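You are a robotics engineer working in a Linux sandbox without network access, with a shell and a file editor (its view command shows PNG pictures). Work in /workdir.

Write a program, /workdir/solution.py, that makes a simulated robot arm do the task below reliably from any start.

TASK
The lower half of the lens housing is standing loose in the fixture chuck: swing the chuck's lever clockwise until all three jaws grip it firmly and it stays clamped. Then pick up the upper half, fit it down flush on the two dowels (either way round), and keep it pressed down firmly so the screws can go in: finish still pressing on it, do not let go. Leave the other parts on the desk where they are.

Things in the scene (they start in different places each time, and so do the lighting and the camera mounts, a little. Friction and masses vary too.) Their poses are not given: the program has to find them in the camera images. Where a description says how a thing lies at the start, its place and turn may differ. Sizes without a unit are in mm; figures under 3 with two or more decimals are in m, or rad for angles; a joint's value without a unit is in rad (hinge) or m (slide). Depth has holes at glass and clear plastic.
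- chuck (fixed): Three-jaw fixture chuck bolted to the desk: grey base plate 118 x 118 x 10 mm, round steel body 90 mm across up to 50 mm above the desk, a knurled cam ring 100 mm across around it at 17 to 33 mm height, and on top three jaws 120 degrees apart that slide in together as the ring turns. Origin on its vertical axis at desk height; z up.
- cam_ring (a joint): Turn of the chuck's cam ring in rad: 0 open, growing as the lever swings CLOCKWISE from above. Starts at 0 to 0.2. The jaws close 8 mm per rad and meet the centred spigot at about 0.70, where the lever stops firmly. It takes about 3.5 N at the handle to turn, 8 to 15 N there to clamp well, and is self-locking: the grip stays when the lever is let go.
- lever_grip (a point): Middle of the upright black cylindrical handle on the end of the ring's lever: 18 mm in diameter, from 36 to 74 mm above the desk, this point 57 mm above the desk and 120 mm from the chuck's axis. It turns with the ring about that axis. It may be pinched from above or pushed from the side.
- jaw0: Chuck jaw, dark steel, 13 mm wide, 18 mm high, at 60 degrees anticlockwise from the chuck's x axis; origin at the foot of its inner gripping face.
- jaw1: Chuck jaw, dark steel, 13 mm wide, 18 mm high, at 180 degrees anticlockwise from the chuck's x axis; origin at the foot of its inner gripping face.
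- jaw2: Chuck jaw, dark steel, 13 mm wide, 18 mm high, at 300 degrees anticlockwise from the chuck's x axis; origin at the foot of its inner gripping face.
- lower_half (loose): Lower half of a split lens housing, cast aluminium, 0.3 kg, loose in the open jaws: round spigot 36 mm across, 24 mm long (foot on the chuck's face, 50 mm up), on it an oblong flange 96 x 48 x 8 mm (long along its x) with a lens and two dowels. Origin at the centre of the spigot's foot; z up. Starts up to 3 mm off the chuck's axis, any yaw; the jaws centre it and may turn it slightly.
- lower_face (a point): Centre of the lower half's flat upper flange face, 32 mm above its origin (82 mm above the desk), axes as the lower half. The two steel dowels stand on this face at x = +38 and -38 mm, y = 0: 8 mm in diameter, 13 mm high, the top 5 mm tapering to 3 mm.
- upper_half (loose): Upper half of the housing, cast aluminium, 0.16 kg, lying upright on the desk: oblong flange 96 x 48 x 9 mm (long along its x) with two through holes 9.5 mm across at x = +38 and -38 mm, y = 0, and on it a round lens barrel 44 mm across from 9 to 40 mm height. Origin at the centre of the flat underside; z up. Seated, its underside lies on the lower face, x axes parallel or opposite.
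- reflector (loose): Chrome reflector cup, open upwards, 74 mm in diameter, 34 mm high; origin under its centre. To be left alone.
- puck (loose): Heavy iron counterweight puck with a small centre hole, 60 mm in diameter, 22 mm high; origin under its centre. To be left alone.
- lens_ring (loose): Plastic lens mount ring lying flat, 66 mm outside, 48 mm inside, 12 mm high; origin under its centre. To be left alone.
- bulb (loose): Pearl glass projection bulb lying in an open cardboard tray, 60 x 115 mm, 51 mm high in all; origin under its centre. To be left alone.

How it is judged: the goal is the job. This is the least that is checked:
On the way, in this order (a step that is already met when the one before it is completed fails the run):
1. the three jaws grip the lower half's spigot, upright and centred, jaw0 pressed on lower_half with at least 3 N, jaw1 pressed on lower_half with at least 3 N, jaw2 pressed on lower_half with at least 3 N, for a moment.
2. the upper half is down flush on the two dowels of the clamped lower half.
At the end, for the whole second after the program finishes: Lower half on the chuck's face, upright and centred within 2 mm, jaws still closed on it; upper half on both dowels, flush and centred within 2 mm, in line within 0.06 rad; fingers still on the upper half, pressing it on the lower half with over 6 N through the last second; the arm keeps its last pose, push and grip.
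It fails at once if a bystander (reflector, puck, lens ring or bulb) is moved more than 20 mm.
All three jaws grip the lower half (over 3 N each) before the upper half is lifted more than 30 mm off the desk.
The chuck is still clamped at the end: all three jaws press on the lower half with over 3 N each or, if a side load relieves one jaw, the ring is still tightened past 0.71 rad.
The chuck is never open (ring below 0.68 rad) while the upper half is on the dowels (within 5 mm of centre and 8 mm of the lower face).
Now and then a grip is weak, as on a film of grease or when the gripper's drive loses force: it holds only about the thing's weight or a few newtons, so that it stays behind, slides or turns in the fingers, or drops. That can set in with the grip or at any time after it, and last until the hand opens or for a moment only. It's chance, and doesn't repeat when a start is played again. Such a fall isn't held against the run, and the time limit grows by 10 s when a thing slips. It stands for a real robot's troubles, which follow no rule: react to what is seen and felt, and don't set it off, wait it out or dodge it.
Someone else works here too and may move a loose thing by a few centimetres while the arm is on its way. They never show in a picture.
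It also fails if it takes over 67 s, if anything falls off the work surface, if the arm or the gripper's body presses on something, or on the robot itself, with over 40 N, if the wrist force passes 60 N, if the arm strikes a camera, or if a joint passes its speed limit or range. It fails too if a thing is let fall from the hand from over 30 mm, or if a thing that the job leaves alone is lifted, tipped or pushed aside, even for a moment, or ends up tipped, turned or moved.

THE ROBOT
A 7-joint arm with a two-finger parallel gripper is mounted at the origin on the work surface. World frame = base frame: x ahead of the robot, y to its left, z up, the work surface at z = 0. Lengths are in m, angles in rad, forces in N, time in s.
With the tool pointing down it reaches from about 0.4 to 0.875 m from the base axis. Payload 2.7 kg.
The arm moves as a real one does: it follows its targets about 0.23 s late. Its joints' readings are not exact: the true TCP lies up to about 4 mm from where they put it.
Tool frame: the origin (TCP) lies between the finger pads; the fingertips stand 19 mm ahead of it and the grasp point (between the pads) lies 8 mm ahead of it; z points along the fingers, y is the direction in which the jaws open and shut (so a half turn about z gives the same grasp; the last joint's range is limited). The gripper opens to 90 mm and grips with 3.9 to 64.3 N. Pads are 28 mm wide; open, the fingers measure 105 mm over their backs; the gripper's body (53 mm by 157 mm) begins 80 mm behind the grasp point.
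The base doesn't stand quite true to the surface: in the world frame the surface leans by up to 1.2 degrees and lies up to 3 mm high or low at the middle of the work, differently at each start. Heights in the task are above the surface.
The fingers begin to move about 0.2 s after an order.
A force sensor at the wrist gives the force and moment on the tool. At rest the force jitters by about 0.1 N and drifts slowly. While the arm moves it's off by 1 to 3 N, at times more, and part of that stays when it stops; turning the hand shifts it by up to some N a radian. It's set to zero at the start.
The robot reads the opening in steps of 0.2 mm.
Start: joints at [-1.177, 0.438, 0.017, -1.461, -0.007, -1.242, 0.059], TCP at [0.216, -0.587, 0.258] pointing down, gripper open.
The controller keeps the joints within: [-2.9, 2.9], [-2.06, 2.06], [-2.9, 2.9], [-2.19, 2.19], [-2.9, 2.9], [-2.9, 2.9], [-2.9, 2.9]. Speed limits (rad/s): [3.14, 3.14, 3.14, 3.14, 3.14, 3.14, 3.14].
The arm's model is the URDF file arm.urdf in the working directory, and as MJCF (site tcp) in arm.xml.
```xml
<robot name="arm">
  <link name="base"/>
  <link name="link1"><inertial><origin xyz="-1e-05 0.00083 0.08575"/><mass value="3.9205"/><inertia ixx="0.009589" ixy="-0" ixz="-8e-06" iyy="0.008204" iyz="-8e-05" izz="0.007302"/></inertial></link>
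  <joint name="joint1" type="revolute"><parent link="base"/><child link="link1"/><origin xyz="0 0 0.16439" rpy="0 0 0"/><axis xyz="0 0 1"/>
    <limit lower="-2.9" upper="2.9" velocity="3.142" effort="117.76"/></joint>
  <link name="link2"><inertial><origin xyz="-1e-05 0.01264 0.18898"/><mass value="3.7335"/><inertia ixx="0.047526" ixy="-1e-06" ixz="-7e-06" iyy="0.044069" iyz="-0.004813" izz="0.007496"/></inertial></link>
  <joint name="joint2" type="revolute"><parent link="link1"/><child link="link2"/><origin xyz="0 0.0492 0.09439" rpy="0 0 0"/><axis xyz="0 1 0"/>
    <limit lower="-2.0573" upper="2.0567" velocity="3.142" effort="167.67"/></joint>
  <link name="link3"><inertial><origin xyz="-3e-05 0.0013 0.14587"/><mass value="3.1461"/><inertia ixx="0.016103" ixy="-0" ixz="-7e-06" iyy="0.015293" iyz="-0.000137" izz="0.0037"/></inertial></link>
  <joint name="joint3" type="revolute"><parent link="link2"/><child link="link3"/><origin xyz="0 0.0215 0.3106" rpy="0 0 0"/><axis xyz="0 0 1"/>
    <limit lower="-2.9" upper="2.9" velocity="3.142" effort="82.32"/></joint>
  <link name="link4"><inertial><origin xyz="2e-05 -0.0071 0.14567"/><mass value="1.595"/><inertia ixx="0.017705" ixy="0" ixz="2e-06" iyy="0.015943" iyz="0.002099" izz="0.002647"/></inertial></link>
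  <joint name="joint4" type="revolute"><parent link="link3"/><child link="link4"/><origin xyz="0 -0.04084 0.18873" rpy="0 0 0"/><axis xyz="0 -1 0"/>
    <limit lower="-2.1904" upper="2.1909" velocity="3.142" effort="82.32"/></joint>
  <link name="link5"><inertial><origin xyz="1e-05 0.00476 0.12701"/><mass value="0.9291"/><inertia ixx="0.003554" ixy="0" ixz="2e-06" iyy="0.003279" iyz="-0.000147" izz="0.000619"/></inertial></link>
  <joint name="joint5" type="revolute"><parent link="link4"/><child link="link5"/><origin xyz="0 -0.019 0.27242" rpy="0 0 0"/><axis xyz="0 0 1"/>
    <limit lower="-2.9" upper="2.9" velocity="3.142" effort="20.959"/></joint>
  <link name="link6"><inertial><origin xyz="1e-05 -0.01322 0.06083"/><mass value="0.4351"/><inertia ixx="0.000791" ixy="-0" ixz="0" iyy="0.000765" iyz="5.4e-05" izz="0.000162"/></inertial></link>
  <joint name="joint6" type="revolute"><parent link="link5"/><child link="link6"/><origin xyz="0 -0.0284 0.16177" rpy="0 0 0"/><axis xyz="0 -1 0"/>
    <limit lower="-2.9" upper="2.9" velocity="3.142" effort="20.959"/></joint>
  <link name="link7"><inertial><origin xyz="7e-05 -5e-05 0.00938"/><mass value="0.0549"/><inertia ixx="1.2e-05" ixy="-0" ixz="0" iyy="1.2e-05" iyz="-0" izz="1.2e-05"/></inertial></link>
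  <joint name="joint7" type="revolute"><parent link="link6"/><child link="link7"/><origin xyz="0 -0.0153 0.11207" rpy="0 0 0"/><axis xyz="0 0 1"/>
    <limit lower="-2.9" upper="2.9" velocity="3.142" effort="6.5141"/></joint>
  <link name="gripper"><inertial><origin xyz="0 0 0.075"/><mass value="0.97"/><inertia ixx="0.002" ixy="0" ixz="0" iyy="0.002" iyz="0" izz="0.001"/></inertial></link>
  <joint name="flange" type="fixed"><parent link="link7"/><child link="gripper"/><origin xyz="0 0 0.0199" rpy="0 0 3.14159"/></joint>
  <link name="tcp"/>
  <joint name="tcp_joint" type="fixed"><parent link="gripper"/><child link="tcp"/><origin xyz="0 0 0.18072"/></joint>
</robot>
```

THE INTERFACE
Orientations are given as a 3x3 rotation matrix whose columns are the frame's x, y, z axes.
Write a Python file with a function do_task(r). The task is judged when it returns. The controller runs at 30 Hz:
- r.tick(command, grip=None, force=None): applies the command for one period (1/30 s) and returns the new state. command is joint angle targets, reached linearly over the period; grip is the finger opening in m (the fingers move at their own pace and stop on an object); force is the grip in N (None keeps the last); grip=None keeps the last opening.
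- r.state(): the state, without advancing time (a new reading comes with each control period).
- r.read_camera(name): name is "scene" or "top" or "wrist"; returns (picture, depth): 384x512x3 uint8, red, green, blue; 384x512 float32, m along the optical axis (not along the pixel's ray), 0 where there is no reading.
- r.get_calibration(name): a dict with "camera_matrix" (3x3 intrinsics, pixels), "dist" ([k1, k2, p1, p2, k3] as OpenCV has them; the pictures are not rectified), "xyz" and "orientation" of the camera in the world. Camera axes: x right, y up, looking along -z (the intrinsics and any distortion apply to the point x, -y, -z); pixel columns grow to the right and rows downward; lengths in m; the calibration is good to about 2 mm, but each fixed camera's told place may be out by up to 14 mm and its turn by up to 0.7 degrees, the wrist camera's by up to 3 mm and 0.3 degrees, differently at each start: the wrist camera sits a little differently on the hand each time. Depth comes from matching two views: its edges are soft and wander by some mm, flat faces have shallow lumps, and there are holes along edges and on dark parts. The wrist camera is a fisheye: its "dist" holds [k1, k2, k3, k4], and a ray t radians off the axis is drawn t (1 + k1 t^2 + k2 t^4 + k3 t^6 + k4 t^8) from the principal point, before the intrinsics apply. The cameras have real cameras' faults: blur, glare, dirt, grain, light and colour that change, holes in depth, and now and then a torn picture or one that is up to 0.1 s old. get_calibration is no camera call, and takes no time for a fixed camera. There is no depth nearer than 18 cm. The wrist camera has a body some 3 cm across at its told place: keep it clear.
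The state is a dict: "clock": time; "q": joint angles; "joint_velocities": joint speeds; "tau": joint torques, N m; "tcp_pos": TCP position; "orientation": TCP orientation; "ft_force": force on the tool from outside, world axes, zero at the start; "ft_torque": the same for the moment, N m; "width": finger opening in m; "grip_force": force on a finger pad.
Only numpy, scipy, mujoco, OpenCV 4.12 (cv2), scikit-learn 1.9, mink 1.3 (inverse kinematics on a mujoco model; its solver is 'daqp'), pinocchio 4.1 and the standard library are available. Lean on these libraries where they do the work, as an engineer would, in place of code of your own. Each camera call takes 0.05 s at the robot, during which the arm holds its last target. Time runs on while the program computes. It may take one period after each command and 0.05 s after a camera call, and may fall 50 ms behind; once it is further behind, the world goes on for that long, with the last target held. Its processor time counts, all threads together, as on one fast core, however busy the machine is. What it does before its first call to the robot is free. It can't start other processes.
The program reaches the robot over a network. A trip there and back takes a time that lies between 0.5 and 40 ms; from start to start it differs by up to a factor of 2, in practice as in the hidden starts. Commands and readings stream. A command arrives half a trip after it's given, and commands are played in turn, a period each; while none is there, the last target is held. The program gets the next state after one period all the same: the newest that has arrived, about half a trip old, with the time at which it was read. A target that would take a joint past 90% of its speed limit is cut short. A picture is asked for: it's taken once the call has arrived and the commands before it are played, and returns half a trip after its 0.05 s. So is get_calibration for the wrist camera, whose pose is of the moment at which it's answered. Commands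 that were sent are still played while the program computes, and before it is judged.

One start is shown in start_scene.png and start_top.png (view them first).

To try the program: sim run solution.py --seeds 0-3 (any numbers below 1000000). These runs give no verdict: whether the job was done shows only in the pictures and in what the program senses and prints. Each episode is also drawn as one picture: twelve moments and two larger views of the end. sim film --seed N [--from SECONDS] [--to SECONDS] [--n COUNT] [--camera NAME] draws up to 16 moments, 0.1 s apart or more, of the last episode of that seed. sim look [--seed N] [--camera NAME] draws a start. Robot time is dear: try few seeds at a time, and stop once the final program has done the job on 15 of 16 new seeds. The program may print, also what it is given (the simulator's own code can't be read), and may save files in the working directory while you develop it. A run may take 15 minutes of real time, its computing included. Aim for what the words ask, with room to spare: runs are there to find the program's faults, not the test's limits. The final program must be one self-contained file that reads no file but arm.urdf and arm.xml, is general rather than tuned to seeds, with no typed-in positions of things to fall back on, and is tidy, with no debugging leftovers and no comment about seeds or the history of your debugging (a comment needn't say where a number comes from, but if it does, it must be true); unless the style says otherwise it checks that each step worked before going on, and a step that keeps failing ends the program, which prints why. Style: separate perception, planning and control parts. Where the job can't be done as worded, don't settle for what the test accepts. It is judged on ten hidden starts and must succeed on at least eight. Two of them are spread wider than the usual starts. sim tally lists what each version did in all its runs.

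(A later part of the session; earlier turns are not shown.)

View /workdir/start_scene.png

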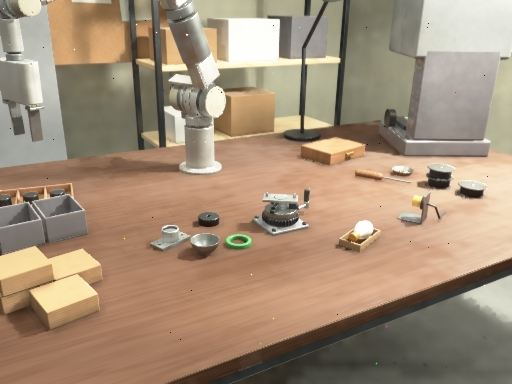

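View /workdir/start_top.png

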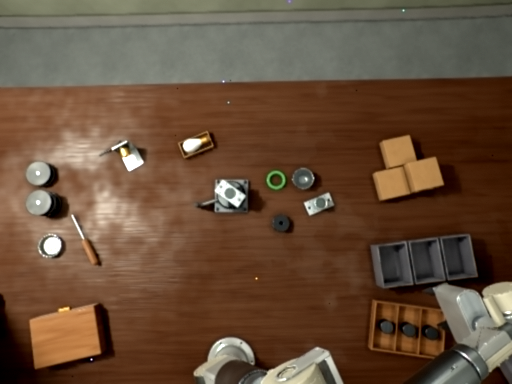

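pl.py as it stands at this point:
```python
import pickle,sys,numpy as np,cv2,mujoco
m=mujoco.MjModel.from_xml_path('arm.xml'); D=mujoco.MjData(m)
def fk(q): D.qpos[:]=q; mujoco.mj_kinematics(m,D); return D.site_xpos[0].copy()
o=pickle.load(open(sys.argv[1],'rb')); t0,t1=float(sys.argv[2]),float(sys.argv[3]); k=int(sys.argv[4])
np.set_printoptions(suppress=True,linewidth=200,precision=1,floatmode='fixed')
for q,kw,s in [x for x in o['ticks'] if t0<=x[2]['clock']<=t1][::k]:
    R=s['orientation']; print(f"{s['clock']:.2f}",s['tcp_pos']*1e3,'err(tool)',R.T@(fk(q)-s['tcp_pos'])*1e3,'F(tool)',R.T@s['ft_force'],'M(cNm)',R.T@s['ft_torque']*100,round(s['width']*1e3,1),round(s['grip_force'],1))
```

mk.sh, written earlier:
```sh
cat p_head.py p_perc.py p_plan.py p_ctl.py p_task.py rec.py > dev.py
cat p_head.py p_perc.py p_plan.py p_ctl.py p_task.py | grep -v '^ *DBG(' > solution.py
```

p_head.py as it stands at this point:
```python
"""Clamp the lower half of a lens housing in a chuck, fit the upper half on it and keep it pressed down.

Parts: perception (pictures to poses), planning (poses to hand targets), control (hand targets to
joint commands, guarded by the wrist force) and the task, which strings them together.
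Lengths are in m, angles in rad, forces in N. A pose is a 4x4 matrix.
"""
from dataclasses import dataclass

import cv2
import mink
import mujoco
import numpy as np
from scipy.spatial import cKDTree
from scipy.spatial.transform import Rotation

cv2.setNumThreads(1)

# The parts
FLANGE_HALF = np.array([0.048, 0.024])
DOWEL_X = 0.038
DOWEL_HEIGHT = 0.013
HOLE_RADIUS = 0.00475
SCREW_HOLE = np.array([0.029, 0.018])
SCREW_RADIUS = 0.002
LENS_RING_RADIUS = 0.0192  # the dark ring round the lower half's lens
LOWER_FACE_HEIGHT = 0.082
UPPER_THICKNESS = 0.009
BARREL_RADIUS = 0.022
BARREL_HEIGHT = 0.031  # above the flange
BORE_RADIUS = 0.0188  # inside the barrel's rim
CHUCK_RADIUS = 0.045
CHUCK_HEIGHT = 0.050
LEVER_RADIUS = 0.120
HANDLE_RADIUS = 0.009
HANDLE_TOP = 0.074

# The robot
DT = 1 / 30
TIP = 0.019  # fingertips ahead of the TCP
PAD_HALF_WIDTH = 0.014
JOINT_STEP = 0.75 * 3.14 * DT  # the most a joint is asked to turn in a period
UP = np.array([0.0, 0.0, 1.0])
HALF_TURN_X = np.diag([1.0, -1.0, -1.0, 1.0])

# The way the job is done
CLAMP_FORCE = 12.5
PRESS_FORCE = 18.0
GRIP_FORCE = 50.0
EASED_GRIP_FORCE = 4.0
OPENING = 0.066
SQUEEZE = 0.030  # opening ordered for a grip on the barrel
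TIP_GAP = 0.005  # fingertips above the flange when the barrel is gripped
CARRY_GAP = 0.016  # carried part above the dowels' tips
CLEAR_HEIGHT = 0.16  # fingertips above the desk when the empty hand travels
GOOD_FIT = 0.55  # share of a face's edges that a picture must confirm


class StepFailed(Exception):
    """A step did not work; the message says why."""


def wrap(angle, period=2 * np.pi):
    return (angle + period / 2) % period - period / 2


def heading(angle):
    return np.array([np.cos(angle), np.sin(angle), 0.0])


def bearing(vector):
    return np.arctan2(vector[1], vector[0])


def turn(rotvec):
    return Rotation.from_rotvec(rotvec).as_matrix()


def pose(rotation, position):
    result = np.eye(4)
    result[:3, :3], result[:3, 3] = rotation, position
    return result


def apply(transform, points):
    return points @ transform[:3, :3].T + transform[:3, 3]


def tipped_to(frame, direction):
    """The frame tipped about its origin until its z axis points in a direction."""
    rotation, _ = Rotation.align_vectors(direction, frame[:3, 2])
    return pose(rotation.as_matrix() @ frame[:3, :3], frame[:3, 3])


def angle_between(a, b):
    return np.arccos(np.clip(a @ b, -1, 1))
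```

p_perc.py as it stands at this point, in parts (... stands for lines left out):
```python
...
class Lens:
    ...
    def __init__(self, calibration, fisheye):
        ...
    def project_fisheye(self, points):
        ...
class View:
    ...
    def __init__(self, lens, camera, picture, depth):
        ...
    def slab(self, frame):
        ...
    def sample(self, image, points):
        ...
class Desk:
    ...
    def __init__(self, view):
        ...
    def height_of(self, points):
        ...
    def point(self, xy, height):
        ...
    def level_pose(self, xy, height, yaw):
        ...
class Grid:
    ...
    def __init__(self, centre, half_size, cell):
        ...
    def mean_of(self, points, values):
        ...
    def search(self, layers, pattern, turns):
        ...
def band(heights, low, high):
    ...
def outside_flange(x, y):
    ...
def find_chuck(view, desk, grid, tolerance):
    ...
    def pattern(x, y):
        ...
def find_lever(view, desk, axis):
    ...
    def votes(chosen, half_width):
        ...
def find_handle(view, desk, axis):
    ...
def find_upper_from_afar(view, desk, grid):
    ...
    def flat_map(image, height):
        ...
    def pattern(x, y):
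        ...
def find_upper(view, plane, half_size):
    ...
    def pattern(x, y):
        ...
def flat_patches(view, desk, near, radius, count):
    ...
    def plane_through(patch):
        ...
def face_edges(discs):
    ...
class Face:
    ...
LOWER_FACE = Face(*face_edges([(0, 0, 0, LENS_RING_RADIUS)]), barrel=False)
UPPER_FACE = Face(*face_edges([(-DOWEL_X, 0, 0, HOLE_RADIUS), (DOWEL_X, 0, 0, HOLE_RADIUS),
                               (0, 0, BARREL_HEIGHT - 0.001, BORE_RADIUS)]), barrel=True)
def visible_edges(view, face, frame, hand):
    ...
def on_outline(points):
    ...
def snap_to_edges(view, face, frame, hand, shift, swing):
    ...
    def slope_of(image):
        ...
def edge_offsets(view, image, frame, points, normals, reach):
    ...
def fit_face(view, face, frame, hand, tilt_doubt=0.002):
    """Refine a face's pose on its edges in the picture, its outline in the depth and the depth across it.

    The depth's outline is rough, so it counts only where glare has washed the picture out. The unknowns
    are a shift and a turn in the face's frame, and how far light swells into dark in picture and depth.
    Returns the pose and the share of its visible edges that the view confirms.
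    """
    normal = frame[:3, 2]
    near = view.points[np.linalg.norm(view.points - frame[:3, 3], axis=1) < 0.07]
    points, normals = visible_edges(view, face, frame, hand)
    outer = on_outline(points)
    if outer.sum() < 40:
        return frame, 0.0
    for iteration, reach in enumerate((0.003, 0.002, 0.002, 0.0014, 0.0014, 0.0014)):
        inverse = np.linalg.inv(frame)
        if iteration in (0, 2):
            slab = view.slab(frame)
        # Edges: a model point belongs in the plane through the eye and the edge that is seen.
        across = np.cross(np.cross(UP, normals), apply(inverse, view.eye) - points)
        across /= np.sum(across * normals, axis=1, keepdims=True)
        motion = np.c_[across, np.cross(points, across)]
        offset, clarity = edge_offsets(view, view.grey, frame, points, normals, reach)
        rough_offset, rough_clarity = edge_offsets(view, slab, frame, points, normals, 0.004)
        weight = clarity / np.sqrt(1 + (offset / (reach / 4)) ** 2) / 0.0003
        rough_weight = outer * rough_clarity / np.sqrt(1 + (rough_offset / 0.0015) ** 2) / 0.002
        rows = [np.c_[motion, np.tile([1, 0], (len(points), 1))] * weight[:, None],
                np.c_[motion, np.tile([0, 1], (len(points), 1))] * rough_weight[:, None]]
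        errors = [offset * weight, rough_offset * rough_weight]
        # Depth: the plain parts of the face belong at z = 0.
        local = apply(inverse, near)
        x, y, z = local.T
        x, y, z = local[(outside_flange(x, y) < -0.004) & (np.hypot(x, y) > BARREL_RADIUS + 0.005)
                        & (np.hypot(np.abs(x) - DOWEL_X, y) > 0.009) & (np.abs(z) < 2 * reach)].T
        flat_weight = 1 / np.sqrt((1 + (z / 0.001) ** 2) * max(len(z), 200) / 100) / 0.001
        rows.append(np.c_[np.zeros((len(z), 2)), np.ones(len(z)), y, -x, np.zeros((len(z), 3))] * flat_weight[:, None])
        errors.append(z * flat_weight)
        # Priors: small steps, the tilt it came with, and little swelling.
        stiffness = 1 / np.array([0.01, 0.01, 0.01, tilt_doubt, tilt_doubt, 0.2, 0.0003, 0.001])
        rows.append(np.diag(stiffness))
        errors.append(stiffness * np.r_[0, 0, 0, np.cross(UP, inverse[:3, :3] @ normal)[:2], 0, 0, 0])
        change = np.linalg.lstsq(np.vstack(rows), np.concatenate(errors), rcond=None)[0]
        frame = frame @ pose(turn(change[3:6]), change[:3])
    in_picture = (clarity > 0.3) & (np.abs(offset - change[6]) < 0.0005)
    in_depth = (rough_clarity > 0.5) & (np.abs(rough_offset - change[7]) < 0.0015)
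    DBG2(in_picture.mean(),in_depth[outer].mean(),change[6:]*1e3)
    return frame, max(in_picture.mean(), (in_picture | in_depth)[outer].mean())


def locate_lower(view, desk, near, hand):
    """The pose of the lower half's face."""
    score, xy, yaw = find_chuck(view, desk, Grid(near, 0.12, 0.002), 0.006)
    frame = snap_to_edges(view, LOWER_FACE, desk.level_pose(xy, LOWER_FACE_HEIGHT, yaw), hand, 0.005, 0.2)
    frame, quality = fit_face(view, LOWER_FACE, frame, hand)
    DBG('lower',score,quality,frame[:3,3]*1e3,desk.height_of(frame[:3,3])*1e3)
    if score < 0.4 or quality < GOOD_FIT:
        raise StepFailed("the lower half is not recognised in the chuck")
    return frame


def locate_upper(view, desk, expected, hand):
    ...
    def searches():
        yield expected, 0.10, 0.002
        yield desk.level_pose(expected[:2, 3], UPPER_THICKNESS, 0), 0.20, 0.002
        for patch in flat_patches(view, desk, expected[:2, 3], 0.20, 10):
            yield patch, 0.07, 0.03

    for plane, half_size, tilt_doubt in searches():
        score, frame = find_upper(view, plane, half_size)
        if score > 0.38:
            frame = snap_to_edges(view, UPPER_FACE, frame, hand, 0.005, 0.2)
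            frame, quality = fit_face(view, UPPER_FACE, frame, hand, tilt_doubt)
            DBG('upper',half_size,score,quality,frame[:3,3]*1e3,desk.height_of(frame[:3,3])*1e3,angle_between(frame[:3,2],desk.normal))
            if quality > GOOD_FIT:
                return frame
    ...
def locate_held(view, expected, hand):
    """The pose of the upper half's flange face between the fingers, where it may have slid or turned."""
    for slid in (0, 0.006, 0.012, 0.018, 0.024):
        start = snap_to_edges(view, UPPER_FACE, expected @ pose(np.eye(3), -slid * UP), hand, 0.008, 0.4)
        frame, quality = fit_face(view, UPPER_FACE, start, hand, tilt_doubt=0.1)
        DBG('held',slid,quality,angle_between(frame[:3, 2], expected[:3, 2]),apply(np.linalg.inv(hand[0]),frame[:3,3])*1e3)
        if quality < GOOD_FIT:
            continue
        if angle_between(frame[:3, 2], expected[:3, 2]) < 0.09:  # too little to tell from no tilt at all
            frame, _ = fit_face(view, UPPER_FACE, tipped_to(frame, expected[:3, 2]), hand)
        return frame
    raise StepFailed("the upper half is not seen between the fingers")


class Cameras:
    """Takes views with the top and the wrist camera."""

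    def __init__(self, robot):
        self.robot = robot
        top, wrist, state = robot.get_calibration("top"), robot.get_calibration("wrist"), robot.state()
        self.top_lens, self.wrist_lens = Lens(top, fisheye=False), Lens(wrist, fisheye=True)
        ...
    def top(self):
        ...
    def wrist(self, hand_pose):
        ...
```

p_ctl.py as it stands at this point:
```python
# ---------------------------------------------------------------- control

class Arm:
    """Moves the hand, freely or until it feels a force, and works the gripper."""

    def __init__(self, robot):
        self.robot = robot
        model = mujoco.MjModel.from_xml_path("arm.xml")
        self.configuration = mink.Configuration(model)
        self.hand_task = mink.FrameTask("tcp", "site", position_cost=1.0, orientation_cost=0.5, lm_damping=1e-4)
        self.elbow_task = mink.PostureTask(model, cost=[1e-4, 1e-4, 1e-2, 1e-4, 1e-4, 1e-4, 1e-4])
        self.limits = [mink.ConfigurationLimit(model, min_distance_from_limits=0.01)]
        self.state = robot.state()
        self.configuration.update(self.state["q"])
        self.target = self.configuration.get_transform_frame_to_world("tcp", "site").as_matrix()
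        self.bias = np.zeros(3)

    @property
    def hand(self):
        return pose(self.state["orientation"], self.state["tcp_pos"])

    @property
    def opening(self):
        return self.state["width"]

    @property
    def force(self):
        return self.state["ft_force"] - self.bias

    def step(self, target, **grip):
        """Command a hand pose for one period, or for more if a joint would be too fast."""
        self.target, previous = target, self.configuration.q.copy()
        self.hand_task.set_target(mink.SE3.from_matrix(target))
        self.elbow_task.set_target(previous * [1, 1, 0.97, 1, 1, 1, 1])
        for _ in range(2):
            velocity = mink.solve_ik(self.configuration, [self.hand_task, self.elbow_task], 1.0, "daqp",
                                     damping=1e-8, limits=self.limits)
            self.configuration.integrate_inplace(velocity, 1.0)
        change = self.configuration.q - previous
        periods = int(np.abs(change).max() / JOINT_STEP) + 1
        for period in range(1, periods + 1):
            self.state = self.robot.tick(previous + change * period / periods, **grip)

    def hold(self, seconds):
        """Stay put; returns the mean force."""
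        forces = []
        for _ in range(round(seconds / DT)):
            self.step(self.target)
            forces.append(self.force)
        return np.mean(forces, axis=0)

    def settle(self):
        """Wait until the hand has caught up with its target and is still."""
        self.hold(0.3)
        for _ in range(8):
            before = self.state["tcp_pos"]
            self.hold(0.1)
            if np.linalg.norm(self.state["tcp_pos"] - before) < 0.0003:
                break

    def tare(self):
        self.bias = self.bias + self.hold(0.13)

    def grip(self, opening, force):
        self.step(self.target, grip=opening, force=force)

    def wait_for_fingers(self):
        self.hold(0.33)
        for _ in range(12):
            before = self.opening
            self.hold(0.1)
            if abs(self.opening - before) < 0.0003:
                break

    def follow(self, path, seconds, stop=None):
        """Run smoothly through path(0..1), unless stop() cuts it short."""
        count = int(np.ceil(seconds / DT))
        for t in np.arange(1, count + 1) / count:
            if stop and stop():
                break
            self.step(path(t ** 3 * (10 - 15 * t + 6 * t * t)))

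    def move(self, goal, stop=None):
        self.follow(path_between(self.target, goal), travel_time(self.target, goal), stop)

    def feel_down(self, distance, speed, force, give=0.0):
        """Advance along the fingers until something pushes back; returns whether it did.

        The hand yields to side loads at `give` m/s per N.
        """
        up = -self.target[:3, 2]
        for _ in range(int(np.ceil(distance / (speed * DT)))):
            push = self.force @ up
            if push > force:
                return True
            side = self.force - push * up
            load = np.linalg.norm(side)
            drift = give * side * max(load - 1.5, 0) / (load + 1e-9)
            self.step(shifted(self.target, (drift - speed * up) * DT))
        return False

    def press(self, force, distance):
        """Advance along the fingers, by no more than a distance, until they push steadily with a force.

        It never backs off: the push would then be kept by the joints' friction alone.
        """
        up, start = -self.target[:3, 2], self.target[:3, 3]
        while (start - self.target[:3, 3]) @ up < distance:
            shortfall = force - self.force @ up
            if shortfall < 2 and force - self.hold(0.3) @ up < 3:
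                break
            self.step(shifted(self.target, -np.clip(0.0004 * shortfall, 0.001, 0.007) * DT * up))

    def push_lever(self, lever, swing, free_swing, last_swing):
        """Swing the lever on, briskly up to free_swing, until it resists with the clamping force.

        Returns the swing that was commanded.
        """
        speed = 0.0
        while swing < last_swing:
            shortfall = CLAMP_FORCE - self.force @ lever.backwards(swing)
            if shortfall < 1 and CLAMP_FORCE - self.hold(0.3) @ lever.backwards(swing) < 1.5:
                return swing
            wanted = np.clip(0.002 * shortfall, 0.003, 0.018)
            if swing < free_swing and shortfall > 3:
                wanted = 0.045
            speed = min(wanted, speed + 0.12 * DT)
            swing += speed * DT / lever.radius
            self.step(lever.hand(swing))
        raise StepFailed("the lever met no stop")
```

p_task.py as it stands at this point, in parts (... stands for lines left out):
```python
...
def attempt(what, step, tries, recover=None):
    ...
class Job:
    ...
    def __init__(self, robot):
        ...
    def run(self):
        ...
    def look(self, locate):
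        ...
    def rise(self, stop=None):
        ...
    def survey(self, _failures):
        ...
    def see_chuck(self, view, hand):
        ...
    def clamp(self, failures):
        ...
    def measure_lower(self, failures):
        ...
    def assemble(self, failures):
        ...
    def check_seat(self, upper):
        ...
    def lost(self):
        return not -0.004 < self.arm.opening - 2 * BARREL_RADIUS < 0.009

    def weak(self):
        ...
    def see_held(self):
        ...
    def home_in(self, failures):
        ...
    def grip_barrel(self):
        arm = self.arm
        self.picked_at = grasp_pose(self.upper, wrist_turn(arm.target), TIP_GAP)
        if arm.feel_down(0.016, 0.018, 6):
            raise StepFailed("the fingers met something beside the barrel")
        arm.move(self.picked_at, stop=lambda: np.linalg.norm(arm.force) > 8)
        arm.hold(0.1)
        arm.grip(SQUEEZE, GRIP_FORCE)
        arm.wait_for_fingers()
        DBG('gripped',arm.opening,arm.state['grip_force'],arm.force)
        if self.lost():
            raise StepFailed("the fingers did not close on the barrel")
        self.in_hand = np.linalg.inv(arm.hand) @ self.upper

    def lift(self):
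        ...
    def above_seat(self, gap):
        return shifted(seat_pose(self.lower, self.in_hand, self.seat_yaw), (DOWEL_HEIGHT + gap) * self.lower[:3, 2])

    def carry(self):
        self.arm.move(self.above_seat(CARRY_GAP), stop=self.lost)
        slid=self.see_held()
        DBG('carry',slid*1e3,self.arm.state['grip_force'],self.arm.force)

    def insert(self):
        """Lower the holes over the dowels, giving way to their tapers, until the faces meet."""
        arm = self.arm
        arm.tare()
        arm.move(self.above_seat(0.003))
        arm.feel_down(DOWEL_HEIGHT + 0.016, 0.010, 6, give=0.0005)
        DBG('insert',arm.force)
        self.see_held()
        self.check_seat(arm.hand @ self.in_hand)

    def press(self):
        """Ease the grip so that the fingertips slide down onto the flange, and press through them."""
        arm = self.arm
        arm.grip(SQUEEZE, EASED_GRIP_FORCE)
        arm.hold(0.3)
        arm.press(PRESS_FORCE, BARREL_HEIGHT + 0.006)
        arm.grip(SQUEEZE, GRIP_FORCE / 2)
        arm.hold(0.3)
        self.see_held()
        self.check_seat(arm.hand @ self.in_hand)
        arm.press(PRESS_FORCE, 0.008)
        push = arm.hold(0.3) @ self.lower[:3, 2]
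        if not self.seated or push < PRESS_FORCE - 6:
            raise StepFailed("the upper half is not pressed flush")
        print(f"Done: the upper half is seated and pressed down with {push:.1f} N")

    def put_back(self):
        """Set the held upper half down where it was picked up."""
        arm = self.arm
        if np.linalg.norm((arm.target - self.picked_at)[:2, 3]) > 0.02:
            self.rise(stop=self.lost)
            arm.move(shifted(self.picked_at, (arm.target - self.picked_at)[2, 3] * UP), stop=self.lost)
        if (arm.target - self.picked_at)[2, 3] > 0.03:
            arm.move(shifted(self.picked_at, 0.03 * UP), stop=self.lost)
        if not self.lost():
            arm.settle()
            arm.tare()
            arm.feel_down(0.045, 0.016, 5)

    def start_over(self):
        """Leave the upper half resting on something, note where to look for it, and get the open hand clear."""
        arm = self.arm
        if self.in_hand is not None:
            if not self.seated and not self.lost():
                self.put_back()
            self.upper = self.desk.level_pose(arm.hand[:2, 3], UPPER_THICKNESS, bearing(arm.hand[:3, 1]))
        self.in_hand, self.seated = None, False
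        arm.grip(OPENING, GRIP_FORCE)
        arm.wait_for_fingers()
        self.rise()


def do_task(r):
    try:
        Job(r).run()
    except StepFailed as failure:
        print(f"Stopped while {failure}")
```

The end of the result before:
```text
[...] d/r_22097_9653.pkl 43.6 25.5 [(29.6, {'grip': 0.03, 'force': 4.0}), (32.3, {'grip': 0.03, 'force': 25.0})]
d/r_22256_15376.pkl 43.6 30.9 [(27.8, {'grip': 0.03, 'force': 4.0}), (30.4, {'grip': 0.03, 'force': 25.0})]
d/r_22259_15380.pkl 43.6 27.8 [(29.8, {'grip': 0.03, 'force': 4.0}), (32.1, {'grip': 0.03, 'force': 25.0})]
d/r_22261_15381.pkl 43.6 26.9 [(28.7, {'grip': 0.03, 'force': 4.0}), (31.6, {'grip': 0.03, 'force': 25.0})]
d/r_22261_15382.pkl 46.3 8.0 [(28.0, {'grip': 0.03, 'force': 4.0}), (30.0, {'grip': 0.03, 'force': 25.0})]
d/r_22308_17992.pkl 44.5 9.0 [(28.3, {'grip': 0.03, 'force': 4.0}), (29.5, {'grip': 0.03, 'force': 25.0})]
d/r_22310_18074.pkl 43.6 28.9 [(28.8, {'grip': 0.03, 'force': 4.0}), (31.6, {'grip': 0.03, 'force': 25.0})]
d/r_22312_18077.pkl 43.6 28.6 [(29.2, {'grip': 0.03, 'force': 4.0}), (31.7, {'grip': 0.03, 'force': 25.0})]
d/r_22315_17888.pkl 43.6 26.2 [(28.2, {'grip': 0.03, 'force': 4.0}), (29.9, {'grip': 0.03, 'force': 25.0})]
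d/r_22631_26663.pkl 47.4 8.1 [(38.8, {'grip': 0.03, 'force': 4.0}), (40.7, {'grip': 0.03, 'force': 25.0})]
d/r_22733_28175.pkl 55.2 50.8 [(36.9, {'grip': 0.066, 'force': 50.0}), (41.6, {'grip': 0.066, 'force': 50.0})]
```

```bash
cd /workdir; python - <<'E'
def sub(s,a,b):
    assert s.count(a)==1,(a,s.count(a)); return s.replace(a,b)
def cut(s,a,b,new):
    i=s.index(a); j=s.index(b,i); return s[:i]+new+s[j:]
s=open('p_head.py').read()
s=sub(s,"CARRY_GAP = 0.016","CARRY_GAP = 0.014")
s=sub(s,"GOOD_FIT = 0.55  # share of a face's edges that a picture must confirm","FAIR_FIT, GOOD_FIT = 0.5, 0.8  # share of a face's edges that a view confirms")
s=sub(s,"TIP_GAP = 0.005  # fingertips above the flange when the barrel is gripped\n","RELEASE = 0.050  # opening that frees the barrel and keeps the fingers' backs off the dowels\n")
open('p_head.py','w').write(s)

s=open('p_perc.py').read()
s=sub(s,"    return frame, max(in_picture.mean(), (in_picture | in_depth)[outer].mean())","""    backed = view.sample(slab, apply(frame, points - 0.003 * normals)[:, None])[:, 0] > 50
    return frame, 0.3 * in_picture.mean() + 0.7 * ((in_picture | in_depth) & backed)[outer].mean()""")
s=sub(s,"    Returns the pose and the share of its visible edges that the view confirms.","    Returns the pose and the share of its visible edges that the view confirms; the outline counts\n    most, and only where the depth shows the face just inside it.")
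s=sub(s,"quality < GOOD_FIT:\n        raise","quality < FAIR_FIT:\n        raise")
s=sub(s,"if quality > GOOD_FIT:\n                return frame","if quality > FAIR_FIT:\n                return frame")
s=cut(s,"    for slid in (0, 0.006","class Cameras",'''    def starts():
        yield expected
        for slid in (0, 0.006, -0.005, 0.012, 0.018, 0.024):
            yield snap_to_edges(view, UPPER_FACE, expected @ pose(np.eye(3), -slid * UP), hand, 0.008, 0.4)

    fits = []
    for start in starts():
        fits.append(fit_face(view, UPPER_FACE, start, hand, tilt_doubt=0.1))
        if fits[-1][1] > GOOD_FIT:
            break
    frame, quality = max(fits, key=lambda fit: fit[1])
    DBG('held',len(fits),quality,angle_between(frame[:3, 2], expected[:3, 2]),apply(np.linalg.inv(hand[0]),frame[:3,3])*1e3)
    if quality < FAIR_FIT:
        raise StepFailed("the upper half is not seen between the fingers")
    if angle_between(frame[:3, 2], expected[:3, 2]) < 0.09:  # too little to tell from no tilt at all
        frame, _ = fit_face(view, UPPER_FACE, tipped_to(frame, expected[:3, 2]), hand)
    return frame


''')
open('p_perc.py','w').write(s)

s=open('p_ctl.py').read()
s=sub(s,"force, give=0.0):","force, give=0.0, stop=None):")
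s=sub(s,"            if push > force:\n                return True\n","            if push > force:\n                return True\n            if stop and stop():\n                break\n")
s=sub(s,"    def push_lever",'''    def unload(self):
        """Draw back along the fingers until they no longer push."""
        up = -self.target[:3, 2]
        for _ in range(round(2 / DT)):
            if self.force @ up < 5:
                break
            self.step(shifted(self.target, 0.005 * DT * up))
        self.hold(0.2)

    def push_lever''')
open('p_ctl.py','w').write(s)

s=open('p_task.py').read()
s=sub(s,"        return not -0.004 < self.arm.opening - 2 * BARREL_RADIUS < 0.009","        return self.arm.state[\"grip_force\"] < 0.3 or not -0.004 < self.arm.opening - 2 * BARREL_RADIUS < 0.009")
s=sub(s,"        self.picked_at = grasp_pose(self.upper, wrist_turn(arm.target), TIP_GAP)\n","""        on_chuck = self.desk.height_of(self.upper[:3, 3]) > LOWER_FACE_HEIGHT  # the dowels may stick through
        self.picked_at = grasp_pose(self.upper, wrist_turn(arm.target), 0.010 if on_chuck else 0.005)
""")
s=cut(s,"    def insert(","    def put_back",'''    def insert(self):
        """Lower the holes over the dowels, giving way to their tapers, until the faces meet."""
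        arm = self.arm
        arm.tare()
        arm.move(self.above_seat(CARRY_GAP))
        arm.feel_down(CARRY_GAP + DOWEL_HEIGHT + 0.012, 0.012, 6, give=0.0005, stop=self.lost)
        DBG('insert',arm.force)
        self.see_held()
        self.upper = arm.hand @ self.in_hand
        self.check_seat(self.upper)

    def press(self):
        """Slide the fingertips down onto the flange and press through them, so that the push needs no friction."""
        arm = self.arm
        arm.grip(SQUEEZE, EASED_GRIP_FORCE)
        arm.hold(0.3)
        arm.press(LANDING_FORCE, BARREL_HEIGHT + 0.006)
        arm.grip(SQUEEZE, GRIP_FORCE)
        arm.hold(0.3)
        DBG('landed',arm.opening*1e3,arm.state['grip_force'],arm.force)
        if self.weak():
            print("Gripping again: the fingers did not tighten on the barrel")
            arm.unload()
            for opening in (RELEASE, SQUEEZE):
                arm.grip(opening, GRIP_FORCE)
                arm.wait_for_fingers()
            DBG('regripped',arm.opening*1e3,arm.state['grip_force'],arm.force)
        arm.press(PRESS_FORCE, 0.012)
        self.in_hand = np.linalg.inv(arm.hand) @ self.upper
        self.see_held()
        self.check_seat(arm.hand @ self.in_hand)
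        arm.press(PRESS_FORCE, 0.008)
        push = arm.hold(0.3) @ self.lower[:3, 2]
        DBG('end',arm.opening*1e3,arm.state['grip_force'],arm.force)
        if not self.seated or push < PRESS_FORCE - 6:
            raise StepFailed("the upper half is not pressed flush")
        if arm.opening > 2 * BARREL_RADIUS + 0.001:
            raise StepFailed("the fingers have come off the barrel")
        print(f"Done: the upper half is seated and pressed down with {push:.1f} N")

''')
s=cut(s,"        self.in_hand, self.seated = None, False","\n\ndef do_task",'''        self.in_hand, self.seated = None, False
        if arm.opening < RELEASE:
            arm.grip(RELEASE, GRIP_FORCE)
            arm.wait_for_fingers()
        self.rise()
        arm.grip(OPENING, GRIP_FORCE)
''')
open('p_task.py','w').write(s)
E
sed -i 's/^PRESS_FORCE = 18.0/PRESS_FORCE = 19.0\nLANDING_FORCE = 14.0  # more than the eased grip can pass on by friction/' p_head.py
cat > t5.py <<'E'
import pickle,glob,time,sys
exec(open('p_head.py').read()+open('p_perc.py').read())
np.set_printoptions(suppress=True,precision=1)
last=[None]
def DBG(*a): last[0]=a
def DBG2(*a): pass
for f in sorted(glob.glob('d/r_22*')):
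  o=pickle.load(open(f,'rb')); L=Lens(o['wrist'],True); s0=o['ticks'][0][2]; c=o['wrist']
  M=np.linalg.inv(pose(s0['orientation'],s0['tcp_pos']))@pose(c['orientation'],c['xyz']); out=[]
  for k,(n,c,(im,d),s) in enumerate(o['imgs'][:14]):
    if k in(0,2): continue
    H=pose(s['orientation'],s['tcp_pos']); hand=(H,s['width']); v=View(L,H@M,im,d)
    try:
        if k<4: locate_lower(v,Desk(v),H[:3,3]+.05*H[:3,0],hand); out.append(f'L{last[0][2]:.2f}')
        elif s['width']>.06: dk=Desk(v); locate_upper(v,dk,dk.level_pose(H[:3,3],.009,0),hand); out.append(f'U{last[0][3]:.2f}')
        else: locate_held(v,H@pose(turn(UP*np.pi/2),[0,-.0015,.024])@HALF_TURN_X,hand); out.append(f'H{last[0][1]}:{last[0][2]:.2f}{last[0][4]}')
    except StepFailed as e: out.append('X'+last[0][0]+str(round(last[0][2],2)))
  print(f[4:9],*out)
E
OMP_NUM_THREADS=1 python t5.py
```

```text
22086 L0.83 L0.76 U0.64 U0.74 U0.66 Xupper0.68 U0.72 U0.62 U0.74 U0.69 U0.60 U0.66
22092 L0.89 L0.99 U0.94 U0.86 H1:0.87[ 0.4 -0.7 24.8] H1:0.87[ 0.3 -0.7 24.9] H1:0.87[ 0.2 -0.8 24.8] H1:0.88[ 0.1 -0.8 21.9]
22092 L0.96 L0.94 U0.96 U0.88 H1:0.87[ 0.1 -1.3 24.5] H1:0.88[-0.1 -1.5 24.1] H1:0.89[-0.1 -1.5 23.9] H1:0.87[-1.1 -1.5 19.4]
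22097 L0.83 L0.98 U0.98 U0.91 H1:0.88[-0.7 -3.5 24.6] H1:0.86[-0.8 -3.4 25. ] H1:0.86[-0.8 -3.3 24.9] H1:0.86[-0.8 -3.3 20.7]
22256 L0.72 L0.72 U0.61 U0.81 H1:0.83[-0.9 -0.6 23.6] H7:0.75[-0.9 -0.6 23.5] H7:0.70[-1.  -0.5 23.7] H7:0.73[-1.1 -0.5 19.2]
22259 L0.85 L0.96 U0.96 U0.89 H1:0.90[ 0.2 -2.3 24.3] H1:0.88[ 0.3 -2.5 24.5] H1:0.87[ 0.1 -2.3 24.3] H4:0.81[-0.2 -2.3 19.9]
22261 L0.93 L0.96 U0.95 U0.90 H1:0.91[-0.3 -0.  24.9] H1:0.89[-0.3 -0.2 24.6] H1:0.89[-0.3 -0.1 24.6] H2:0.89[-1.4 -0.1 19.4]
22261 L0.97 L0.98 U0.95 U0.91 H1:0.92[ 0.  -2.3 24.6] H1:0.87[ 0.2 -2.4 24.6] H1:0.88[ 0.1 -2.4 24.4] H1:0.87[-1.  -3.6 19.6]
22308 L0.87 L0.93 U0.96 U0.91 H1:0.93[ 0.3 -0.5 24.4] H1:0.89[ 0.3 -0.4 24.3] H1:0.88[ 0.3 -0.4 24.3] H1:0.88[-0.8 -0.6 21.7]
22310 L0.83 L0.93 U0.96 U0.88 H1:0.86[-0.2 -1.7 24.9] H1:0.85[-0.5 -1.7 24.7] H1:0.86[-0.5 -1.8 24.3] H2:0.87[-1.5 -1.7 18.6]
22312 L0.86 L0.95 U0.96 U0.90 H1:0.91[-0.5  0.2 24.2] H1:0.86[-0.4  0.3 24.4] H1:0.83[-0.4  0.3 24.4] H2:0.86[-1.2  0.4 19.9]
22315 L0.85 L0.97 U0.94 U0.91 H1:0.92[ 0.  -3.5 24.5] H1:0.87[ 0.1 -3.3 24.6] H1:0.86[ 0.1 -3.3 24.6] H1:0.87[ 0.1 -3.2 22.7]
22631 L0.86 L0.89 U0.95 U0.87 H1:0.85[-1.  -4.  24.8] U0.91 U0.90 H1:0.89[-0.9 -4.  24.6] H1:0.85[-0.8 -4.3 24.3] H2:0.82[-0.7 -4.3 24.3] H4:0.83[-0.5 -2.6 18.1]
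22733 L0.82 L0.99 U0.98 U0.91 H1:0.89[ 0.8 -1.5 24.2] Xheld0.15 H7:0.79[ 8.9 -1.3 20.2] H2:0.82[ 8.9 -1.3 20.2] H2:0.82[ 8.8 -1.4 20. ] H2:0.83[ 8.8 -1.5 20. ] H2:0.81[ 9.1 -1.2 20. ] H2:0.81[ 9.1 -1.2 20. ]
```

```bash
cd /workdir; sed -i "s/st\['n'\]==9/st['n']==7/" inj.py; sh mk.sh; cat dev.py inj.py > droptest.py; echo d 0.004 > mode.txt; sim run droptest.py --seeds 14 > o.txt;  echo d 0.2 > mode.txt; sim run droptest.py --seeds 16 >> o.txt; echo d 0.6 > mode.txt; sim run droptest.py --seeds 18,20 >> o.txt; grep -v 'survey\|printed\|lamp\|lower' o.txt | cut -c1-220
```

```text
seed 14: ran (40.21 s, 1.62 s of it while the program computed)
  peaks (forces smoothed over 0.04 s; joint_speed as a share of its limit): {'wrist_N': 22.93, 'joint_speed': 0.65}
    [16.0] upper 0.1 0.77 0.967 [ 387.776 -232.599    5.567] 9.525 0.002
    [16.0] misfit 224.898 -81.545 1.2
    [18.0] upper 0.1 0.533 0.916 [ 387.888 -231.75     5.357] 9.47 0.002
    [18.0] misfit 224.13 -81.747 1.2
    [20.3] gripped 0.043 50.003 [-0.156 -0.311  2.051]
    [21.5] held 1 0.935 0.014 [ 0.295 -0.518 24.482]
    [21.5] lift 0.048 49.996 [-0.156 -0.076 -1.73 ]
    INJECT 23.725
    [24.6] held 6 0.859 0.005 [ 0.112 -0.378 51.002]
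    [24.6] carry 26.793 0.0 [ 0.046  0.008 -0.207]
    [25.1] insert [ 1.565  0.928 -3.679]
    Trying again at fitting the upper half: the upper half has dropped out of the fingers
    [27.6] upper 0.07 0.704 0.94 [512.919 -44.444  87.189] 91.628 0.002
    [27.6] misfit 0.951 0.823 0.006
    [29.5] upper 0.1 0.478 0.798 [512.75  -44.134  86.749] 91.37 0.002
    [29.5] misfit 0.986 0.388 0.005
    [31.8] gripped 0.043 50.018 [-5.944 -3.046 12.874]
    [36.7] landed 43.245 50.617 [-7.072 -5.357 15.569]
    [38.3] held 1 0.891 0.006 [-5.0000e-03 -8.7200e-01  2.0291e+01]
    [38.3] misfit 1.372 0.277 0.003
    [38.9] end 43.245 51.023 [-7.799 -5.045 20.739]
    Done: the upper half is seated and pressed down with 20.8 N
    d/r_23020_32098.pkl
seed 14 drawn, picture: /workdir/pics/film_35_14.png
1 run
seed 16: ran (48.64 s, 5.43 s of it while the program computed)
  peaks (forces smoothed over 0.04 s; joint_speed as a share of its limit): {'wrist_N': 28.48, 'joint_speed': 0.69}; upsets: ['upper_half was moved 20 mm at 1.5 s']
    [16.7] upper 0.2 0.861 0.978 [ 582.466 -402.248   10.728] 9.549 0.003
    [16.7] misfit 503.905 -84.684 0.517
    [18.8] upper 0.1 0.561 0.893 [ 582.835 -401.851   10.952] 9.373 0.003
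    [18.8] misfit 503.609 -84.452 0.517
    [21.1] gripped 0.043 49.997 [-0.291  0.191  1.107]
    [22.4] held 3 0.892 0.009 [ 0.195 -1.873 37.969]
    [22.4] lift 13.447 19.194 [ 0.118  0.04  -1.453]
    Trying again at fitting the upper half: the upper half slides in the fingers
    [27.3] upper 0.1 0.592 0.964 [ 581.115 -399.775   10.339] 9.372 0.005
    [27.3] misfit 501.179 -85.049 0.514
    [29.6] upper 0.1 0.569 0.879 [ 581.78  -398.946   10.849] 9.328 0.004
    [29.6] misfit 500.535 -84.523 0.51
    [32.0] gripped 0.043 49.995 [-0.087  0.234  1.051]
    [33.1] held 1 0.914 0.01 [ 0.076 -1.909 24.535]
    [33.1] lift -0.029 49.988 [-0.104 -0.244 -1.893]
    INJECT 35.0167
    Trying again at fitting the upper half: the upper half has dropped out of the fingers
    Trying again at fitting the upper half: the upper half is not seen lying face up
    Trying again at fitting the upper half: the upper half is not seen lying face up
    Stopped while fitting the upper half: the upper half is not seen lying face up
    d/r_23113_913.pkl
seed 16 drawn, picture: /workdir/pics/film_36_16.png
1 run
seed 18: ran (44.11 s, 1.38 s of it while the program computed)
  peaks (forces smoothed over 0.04 s; joint_speed as a share of its limit): {'wrist_N': 20.73, 'joint_speed': 0.69}; upsets: ['upper_half was moved 35 mm at 1.9 s']
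    [17.0] upper 0.1 0.572 0.928 [ 575.582 -169.796    6.951] 9.924 0.004
    [17.0] misfit 288.265 -83.967 1.023
    [18.9] upper 0.1 0.57 0.834 [ 575.477 -169.494    7.343] 9.623 0.002
    [18.9] misfit 287.952 -83.573 1.023
    [21.1] gripped 0.043 50.0 [-0.092 -0.388  0.891]
    [22.3] held 1 0.879 0.014 [ 0.148 -0.826 24.394]
    [22.4] lift -0.149 49.999 [-0.043 -0.366 -1.701]
    INJECT 22.9833
    Trying again at fitting the upper half: the grip on the upper half is too weak to carry it
    [25.7] upper 0.1 0.836 0.927 [ 584.783 -152.763    6.716] 9.906 0.003
    [25.7] misfit 273.018 -84.291 1.005
    [28.1] upper 0.1 0.552 0.857 [ 584.866 -151.956    7.635] 9.75 0.002
    [28.1] misfit 272.247 -83.37 1.008
    [30.4] gripped 0.043 49.998 [ 0.057 -0.102  0.838]
    [31.5] held 1 0.871 0.014 [-0.08  -0.891 24.478]
    [31.5] lift -0.067 49.998 [ 0.134 -0.227 -1.909]
    [34.2] held 1 0.868 0.003 [-0.124 -0.994 24.015]
    [34.2] carry -0.268 49.998 [ 0.133 -0.01  -1.777]
    [37.0] insert [-1.449 -0.1   10.879]
    [37.5] held 1 0.86 0.001 [-0.128 -0.99  23.902]
    [37.5] misfit 0.914 0.812 0.001
    [40.4] landed 43.245 50.286 [-4.118 -0.553 15.717]
    [42.1] held 1 0.823 0.003 [-0.058 -0.932 19.338]
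    [42.1] misfit 1.185 0.835 0.001
    [42.7] end 43.245 50.56 [-4.866 -0.727 20.344]
    Done: the upper half is seated and pressed down with 20.6 N
    d/r_23178_2436.pkl
seed 20: ran (45.24 s, 1.77 s of it while the program computed)
  peaks (forces smoothed over 0.04 s; joint_speed as a share of its limit): {'wrist_N': 25.2, 'joint_speed': 0.68}; upsets: ['upper_half was moved 26 mm at 2.0 s']
    [17.7] upper 0.2 0.725 0.98 [ 545.657 -109.003    8.119] 9.04 0.002
    [17.7] misfit 238.652 -81.636 0.259
    [19.5] upper 0.1 0.547 0.92 [ 545.942 -108.914    7.798] 9.143 0.003
    [19.5] misfit 238.651 -81.96 0.261
    [21.8] gripped 0.043 50.001 [-0.06   0.25   1.187]
    [23.1] held 1 0.927 0.013 [ 0.149 -1.418 24.751]
    [23.1] lift 0.261 49.999 [-0.175  0.069 -1.854]
    INJECT 23.7667
    Trying again at fitting the upper half: the grip on the upper half is too weak to carry it
    [26.4] upper 0.1 0.794 0.961 [ 549.566 -116.262    8.397] 9.014 0.009
    [26.4] misfit 246.775 -81.499 0.24
    [28.9] upper 0.1 0.525 0.908 [ 549.816 -115.934    7.844] 9.099 0.008
    [28.9] misfit 246.534 -82.05 0.241
    [31.2] gripped 0.043 49.998 [0.045 0.056 0.838]
    [32.4] held 1 0.919 0.006 [-0.248 -1.465 24.596]
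    [32.4] lift 0.23 49.999 [-0.106 -0.306 -1.842]
    [35.0] held 1 0.888 0.003 [-0.228 -1.599 24.559]
    [35.1] carry 0.01 49.999 [-0.189 -0.323 -1.988]
    [38.0] insert [-0.059 -0.632  6.836]
    [38.4] held 1 0.892 0.002 [-0.183 -1.496 24.321]
    [38.5] misfit 0.779 0.367 0.002
    [41.8] landed 43.245 50.276 [-2.009 -1.563 16.05 ]
    [43.2] held 1 0.83 0.006 [-0.082 -1.498 18.907]
    [43.3] misfit 1.089 0.366 0.001
    [43.9] end 43.245 50.311 [-2.678 -1.929 16.938]
    Done: the upper half is seated and pressed down with 17.1 N
    d/r_23182_2435.pkl
seed 18 drawn, picture: /workdir/pics/film_38_18.png
seed 20 drawn, picture: /workdir/pics/film_38_20.png
2 run
```

```bash
cd /workdir; python - <<'E'
import pickle,cv2,numpy as np
o=pickle.load(open('d/r_23113_913.pkl','rb'))
cv2.imwrite('m.png',np.hstack([o['imgs'][k][2][0][...,::-1] for k in (-5,-3,-1)]))
E
python pl.py d/r_23113_913.pkl 20.6 24.5 3 | awk '{print $1,$4,$(NF-1),$NF}' | tr '\n' ';'
```

View /workdir/m.png

```text
20.62 -400.3 66.0 0.0;20.72 -400.7 66.0 0.0;20.82 -401.3 59.5 0.0;20.92 -401.3 48.1 0.0;21.02 -401.4 43.2 50.0;21.12 -401.4 43.2 50.0;21.22 -401.4 43.2 50.0;21.32 -401.4 43.2 50.0;21.42 -401.4 43.2 50.0;21.52 -400.4 43.2 50.0;21.62 -399.5 43.2 50.0;21.72 -399.5 43.6 19.7;21.82 -399.9 43.6 19.2;21.92 -400.6 43.6 19.2;22.02 -401.0 43.6 19.2;22.12 -401.1 43.4 19.2;22.22 -401.2 43.4 19.2;22.52 -401.9 43.4 19.2;22.62 -402.0 43.4 19.2;22.72 -402.0 43.4 19.2;22.82 -402.0 43.4 19.2;22.92 -402.0 43.4 19.2;23.02 -402.0 43.4 19.2;23.12 -402.0 43.4 19.2;23.22 -402.0 43.4 19.2;23.32 -402.0 43.4 19.2;23.42 -402.1 43.4 19.2;23.52 -402.8 43.4 19.2;23.62 -403.2 43.4 19.2;23.72 -403.3 43.6 19.2;23.82 -403.4 43.6 19.2;23.92 -403.3 43.6 19.2;24.02 -402.8 43.6 19.2;24.12 -402.4 43.6 19.2;24.22 -402.2 43.6 19.2;24.32 -402.1 43.6 19.2;24.42 -402.0 43.7 21.8;
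```

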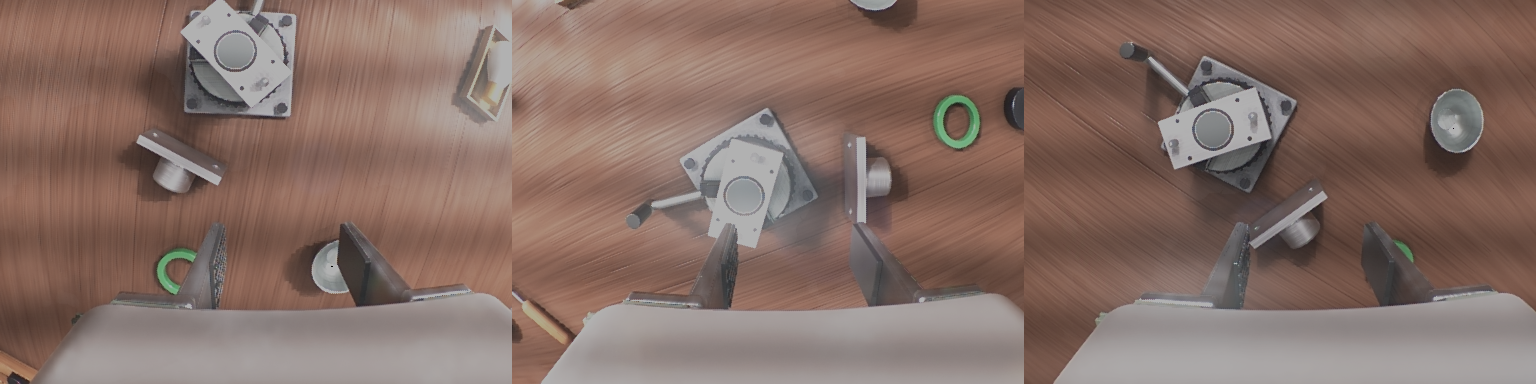

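```bash
cd /workdir; python - <<'E'
import pickle,numpy as np
o=pickle.load(open('d/r_22092_9655.pkl','rb')); print('max|q|',np.abs([q for q,_,_ in o['ticks']]).max(0).round(3))
exec(open('solution.py').read())
class R:
    def state(s): return {'q':np.array([-1.177, 0.438, 0.017, -1.461, -0.007, -1.242, 0.059])}
    def tick(s,q,**k): return {'q':q}
for z in (.03,.075,.17):
  for r in (.42,.41,.40,.39,.38,.36,.34,.86,.88):
    a=Arm(R()); g=pose(np.diag([1.,-1,-1]),[r,0,z]); a.move(shifted(g,.1*UP)); a.move(g); a.step(g)
    T=a.configuration.get_transform_frame_to_world('tcp','site').as_matrix(); print(z,r,((T-g)[:3,3]*1e3).round(1),round(angle_between(T[:3,2],g[:3,2]),3),a.configuration.q.round(2))
E
```

```text
max|q| [1.177 0.556 0.268 2.18  0.246 1.242 1.868]
0.03 0.42 [0. 0. 0.] 0.0 [ 0.16  0.43 -0.09 -2.18  0.07 -0.54  0.01]
0.03 0.41 [0. 0. 0.] 0.0 [ 0.25  0.44 -0.2  -2.18  0.17 -0.54 -0.08]
0.03 0.4 [ 0. -0.  0.] 0.0 [ 0.34  0.46 -0.31 -2.18  0.26 -0.54 -0.17]
0.03 0.39 [0. 0. 0.] 0.0 [ 0.43  0.48 -0.42 -2.18  0.37 -0.55 -0.26]
0.03 0.38 [0. 0. 0.] 0.0 [ 0.52  0.51 -0.53 -2.18  0.48 -0.57 -0.37]
0.03 0.36 [ 0. -0.  0.] 0.0 [ 0.7   0.61 -0.78 -2.18  0.75 -0.64 -0.62]
0.03 0.34 [0.1 0.  0. ] 0.0 [ 0.89  0.88 -1.13 -2.18  1.12 -0.88 -0.97]
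0.03 0.86 [-0.  0. -0.] 0.0 [ 0.04  1.11  0.   -0.78 -0.   -1.25  0.04]
0.03 0.88 [-0.  0. -0.] 0.0 [ 0.04  1.17  0.   -0.66 -0.   -1.31  0.04]
0.075 0.42 [-0. -0.  0.] 0.0 [ 0.08  0.32  0.   -2.17 -0.   -0.65  0.08]
0.075 0.41 [0. 0. 0.] 0.0 [ 0.16  0.32 -0.09 -2.18  0.05 -0.64  0.04]
0.075 0.4 [0. 0. 0.] 0.0 [ 0.26  0.33 -0.21 -2.18  0.11 -0.64 -0.03]
0.075 0.39 [ 0. -0.  0.] 0.0 [ 0.37  0.34 -0.33 -2.18  0.18 -0.64 -0.09]
0.075 0.38 [ 0. -0.  0.] 0.0 [ 0.48  0.37 -0.46 -2.18  0.27 -0.65 -0.17]
0.075 0.36 [ 0. -0.  0.] 0.0 [ 0.69  0.44 -0.71 -2.18  0.46 -0.67 -0.35]
0.075 0.34 [0. 0. 0.] 0.0 [ 0.89  0.59 -1.   -2.18  0.75 -0.76 -0.61]
0.075 0.86 [-0.  0. -0.] 0.0 [ 0.04  1.07  0.   -0.75 -0.   -1.32  0.04]
0.075 0.88 [-0.  0. -0.] 0.0 [ 0.04  1.14  0.   -0.62 -0.   -1.38  0.04]
0.17 0.42 [-0. -0.  0.] 0.0 [ 0.08  0.16  0.   -2.08 -0.   -0.9   0.08]
0.17 0.41 [-0. -0.  0.] 0.0 [ 0.08  0.14  0.   -2.11 -0.   -0.9   0.08]
0.17 0.4 [-0. -0.  0.] 0.0 [ 0.08  0.12  0.   -2.13 -0.   -0.89  0.08]
0.17 0.39 [-0. -0.  0.] 0.0 [ 0.08  0.1   0.   -2.15 -0.   -0.89  0.08]
0.17 0.38 [-0. -0.  0.] 0.0 [ 0.08  0.08  0.   -2.17 -0.   -0.89  0.09]
0.17 0.36 [ 0. -0.  0.] 0.0 [ 0.3   0.08 -0.21 -2.18  0.02 -0.89  0.07]
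0.17 0.34 [ 0. -0.  0.] 0.0 [ 0.61  0.09 -0.52 -2.18  0.06 -0.88  0.06]
0.17 0.86 [-0. -0. -0.] 0.0 [ 0.04  1.02  0.   -0.63 -0.   -1.49  0.04]
0.17 0.88 [ 0. -0.  0.] 0.0 [ 0.04  1.1  -0.01 -0.47  0.01 -1.57  0.04]
```

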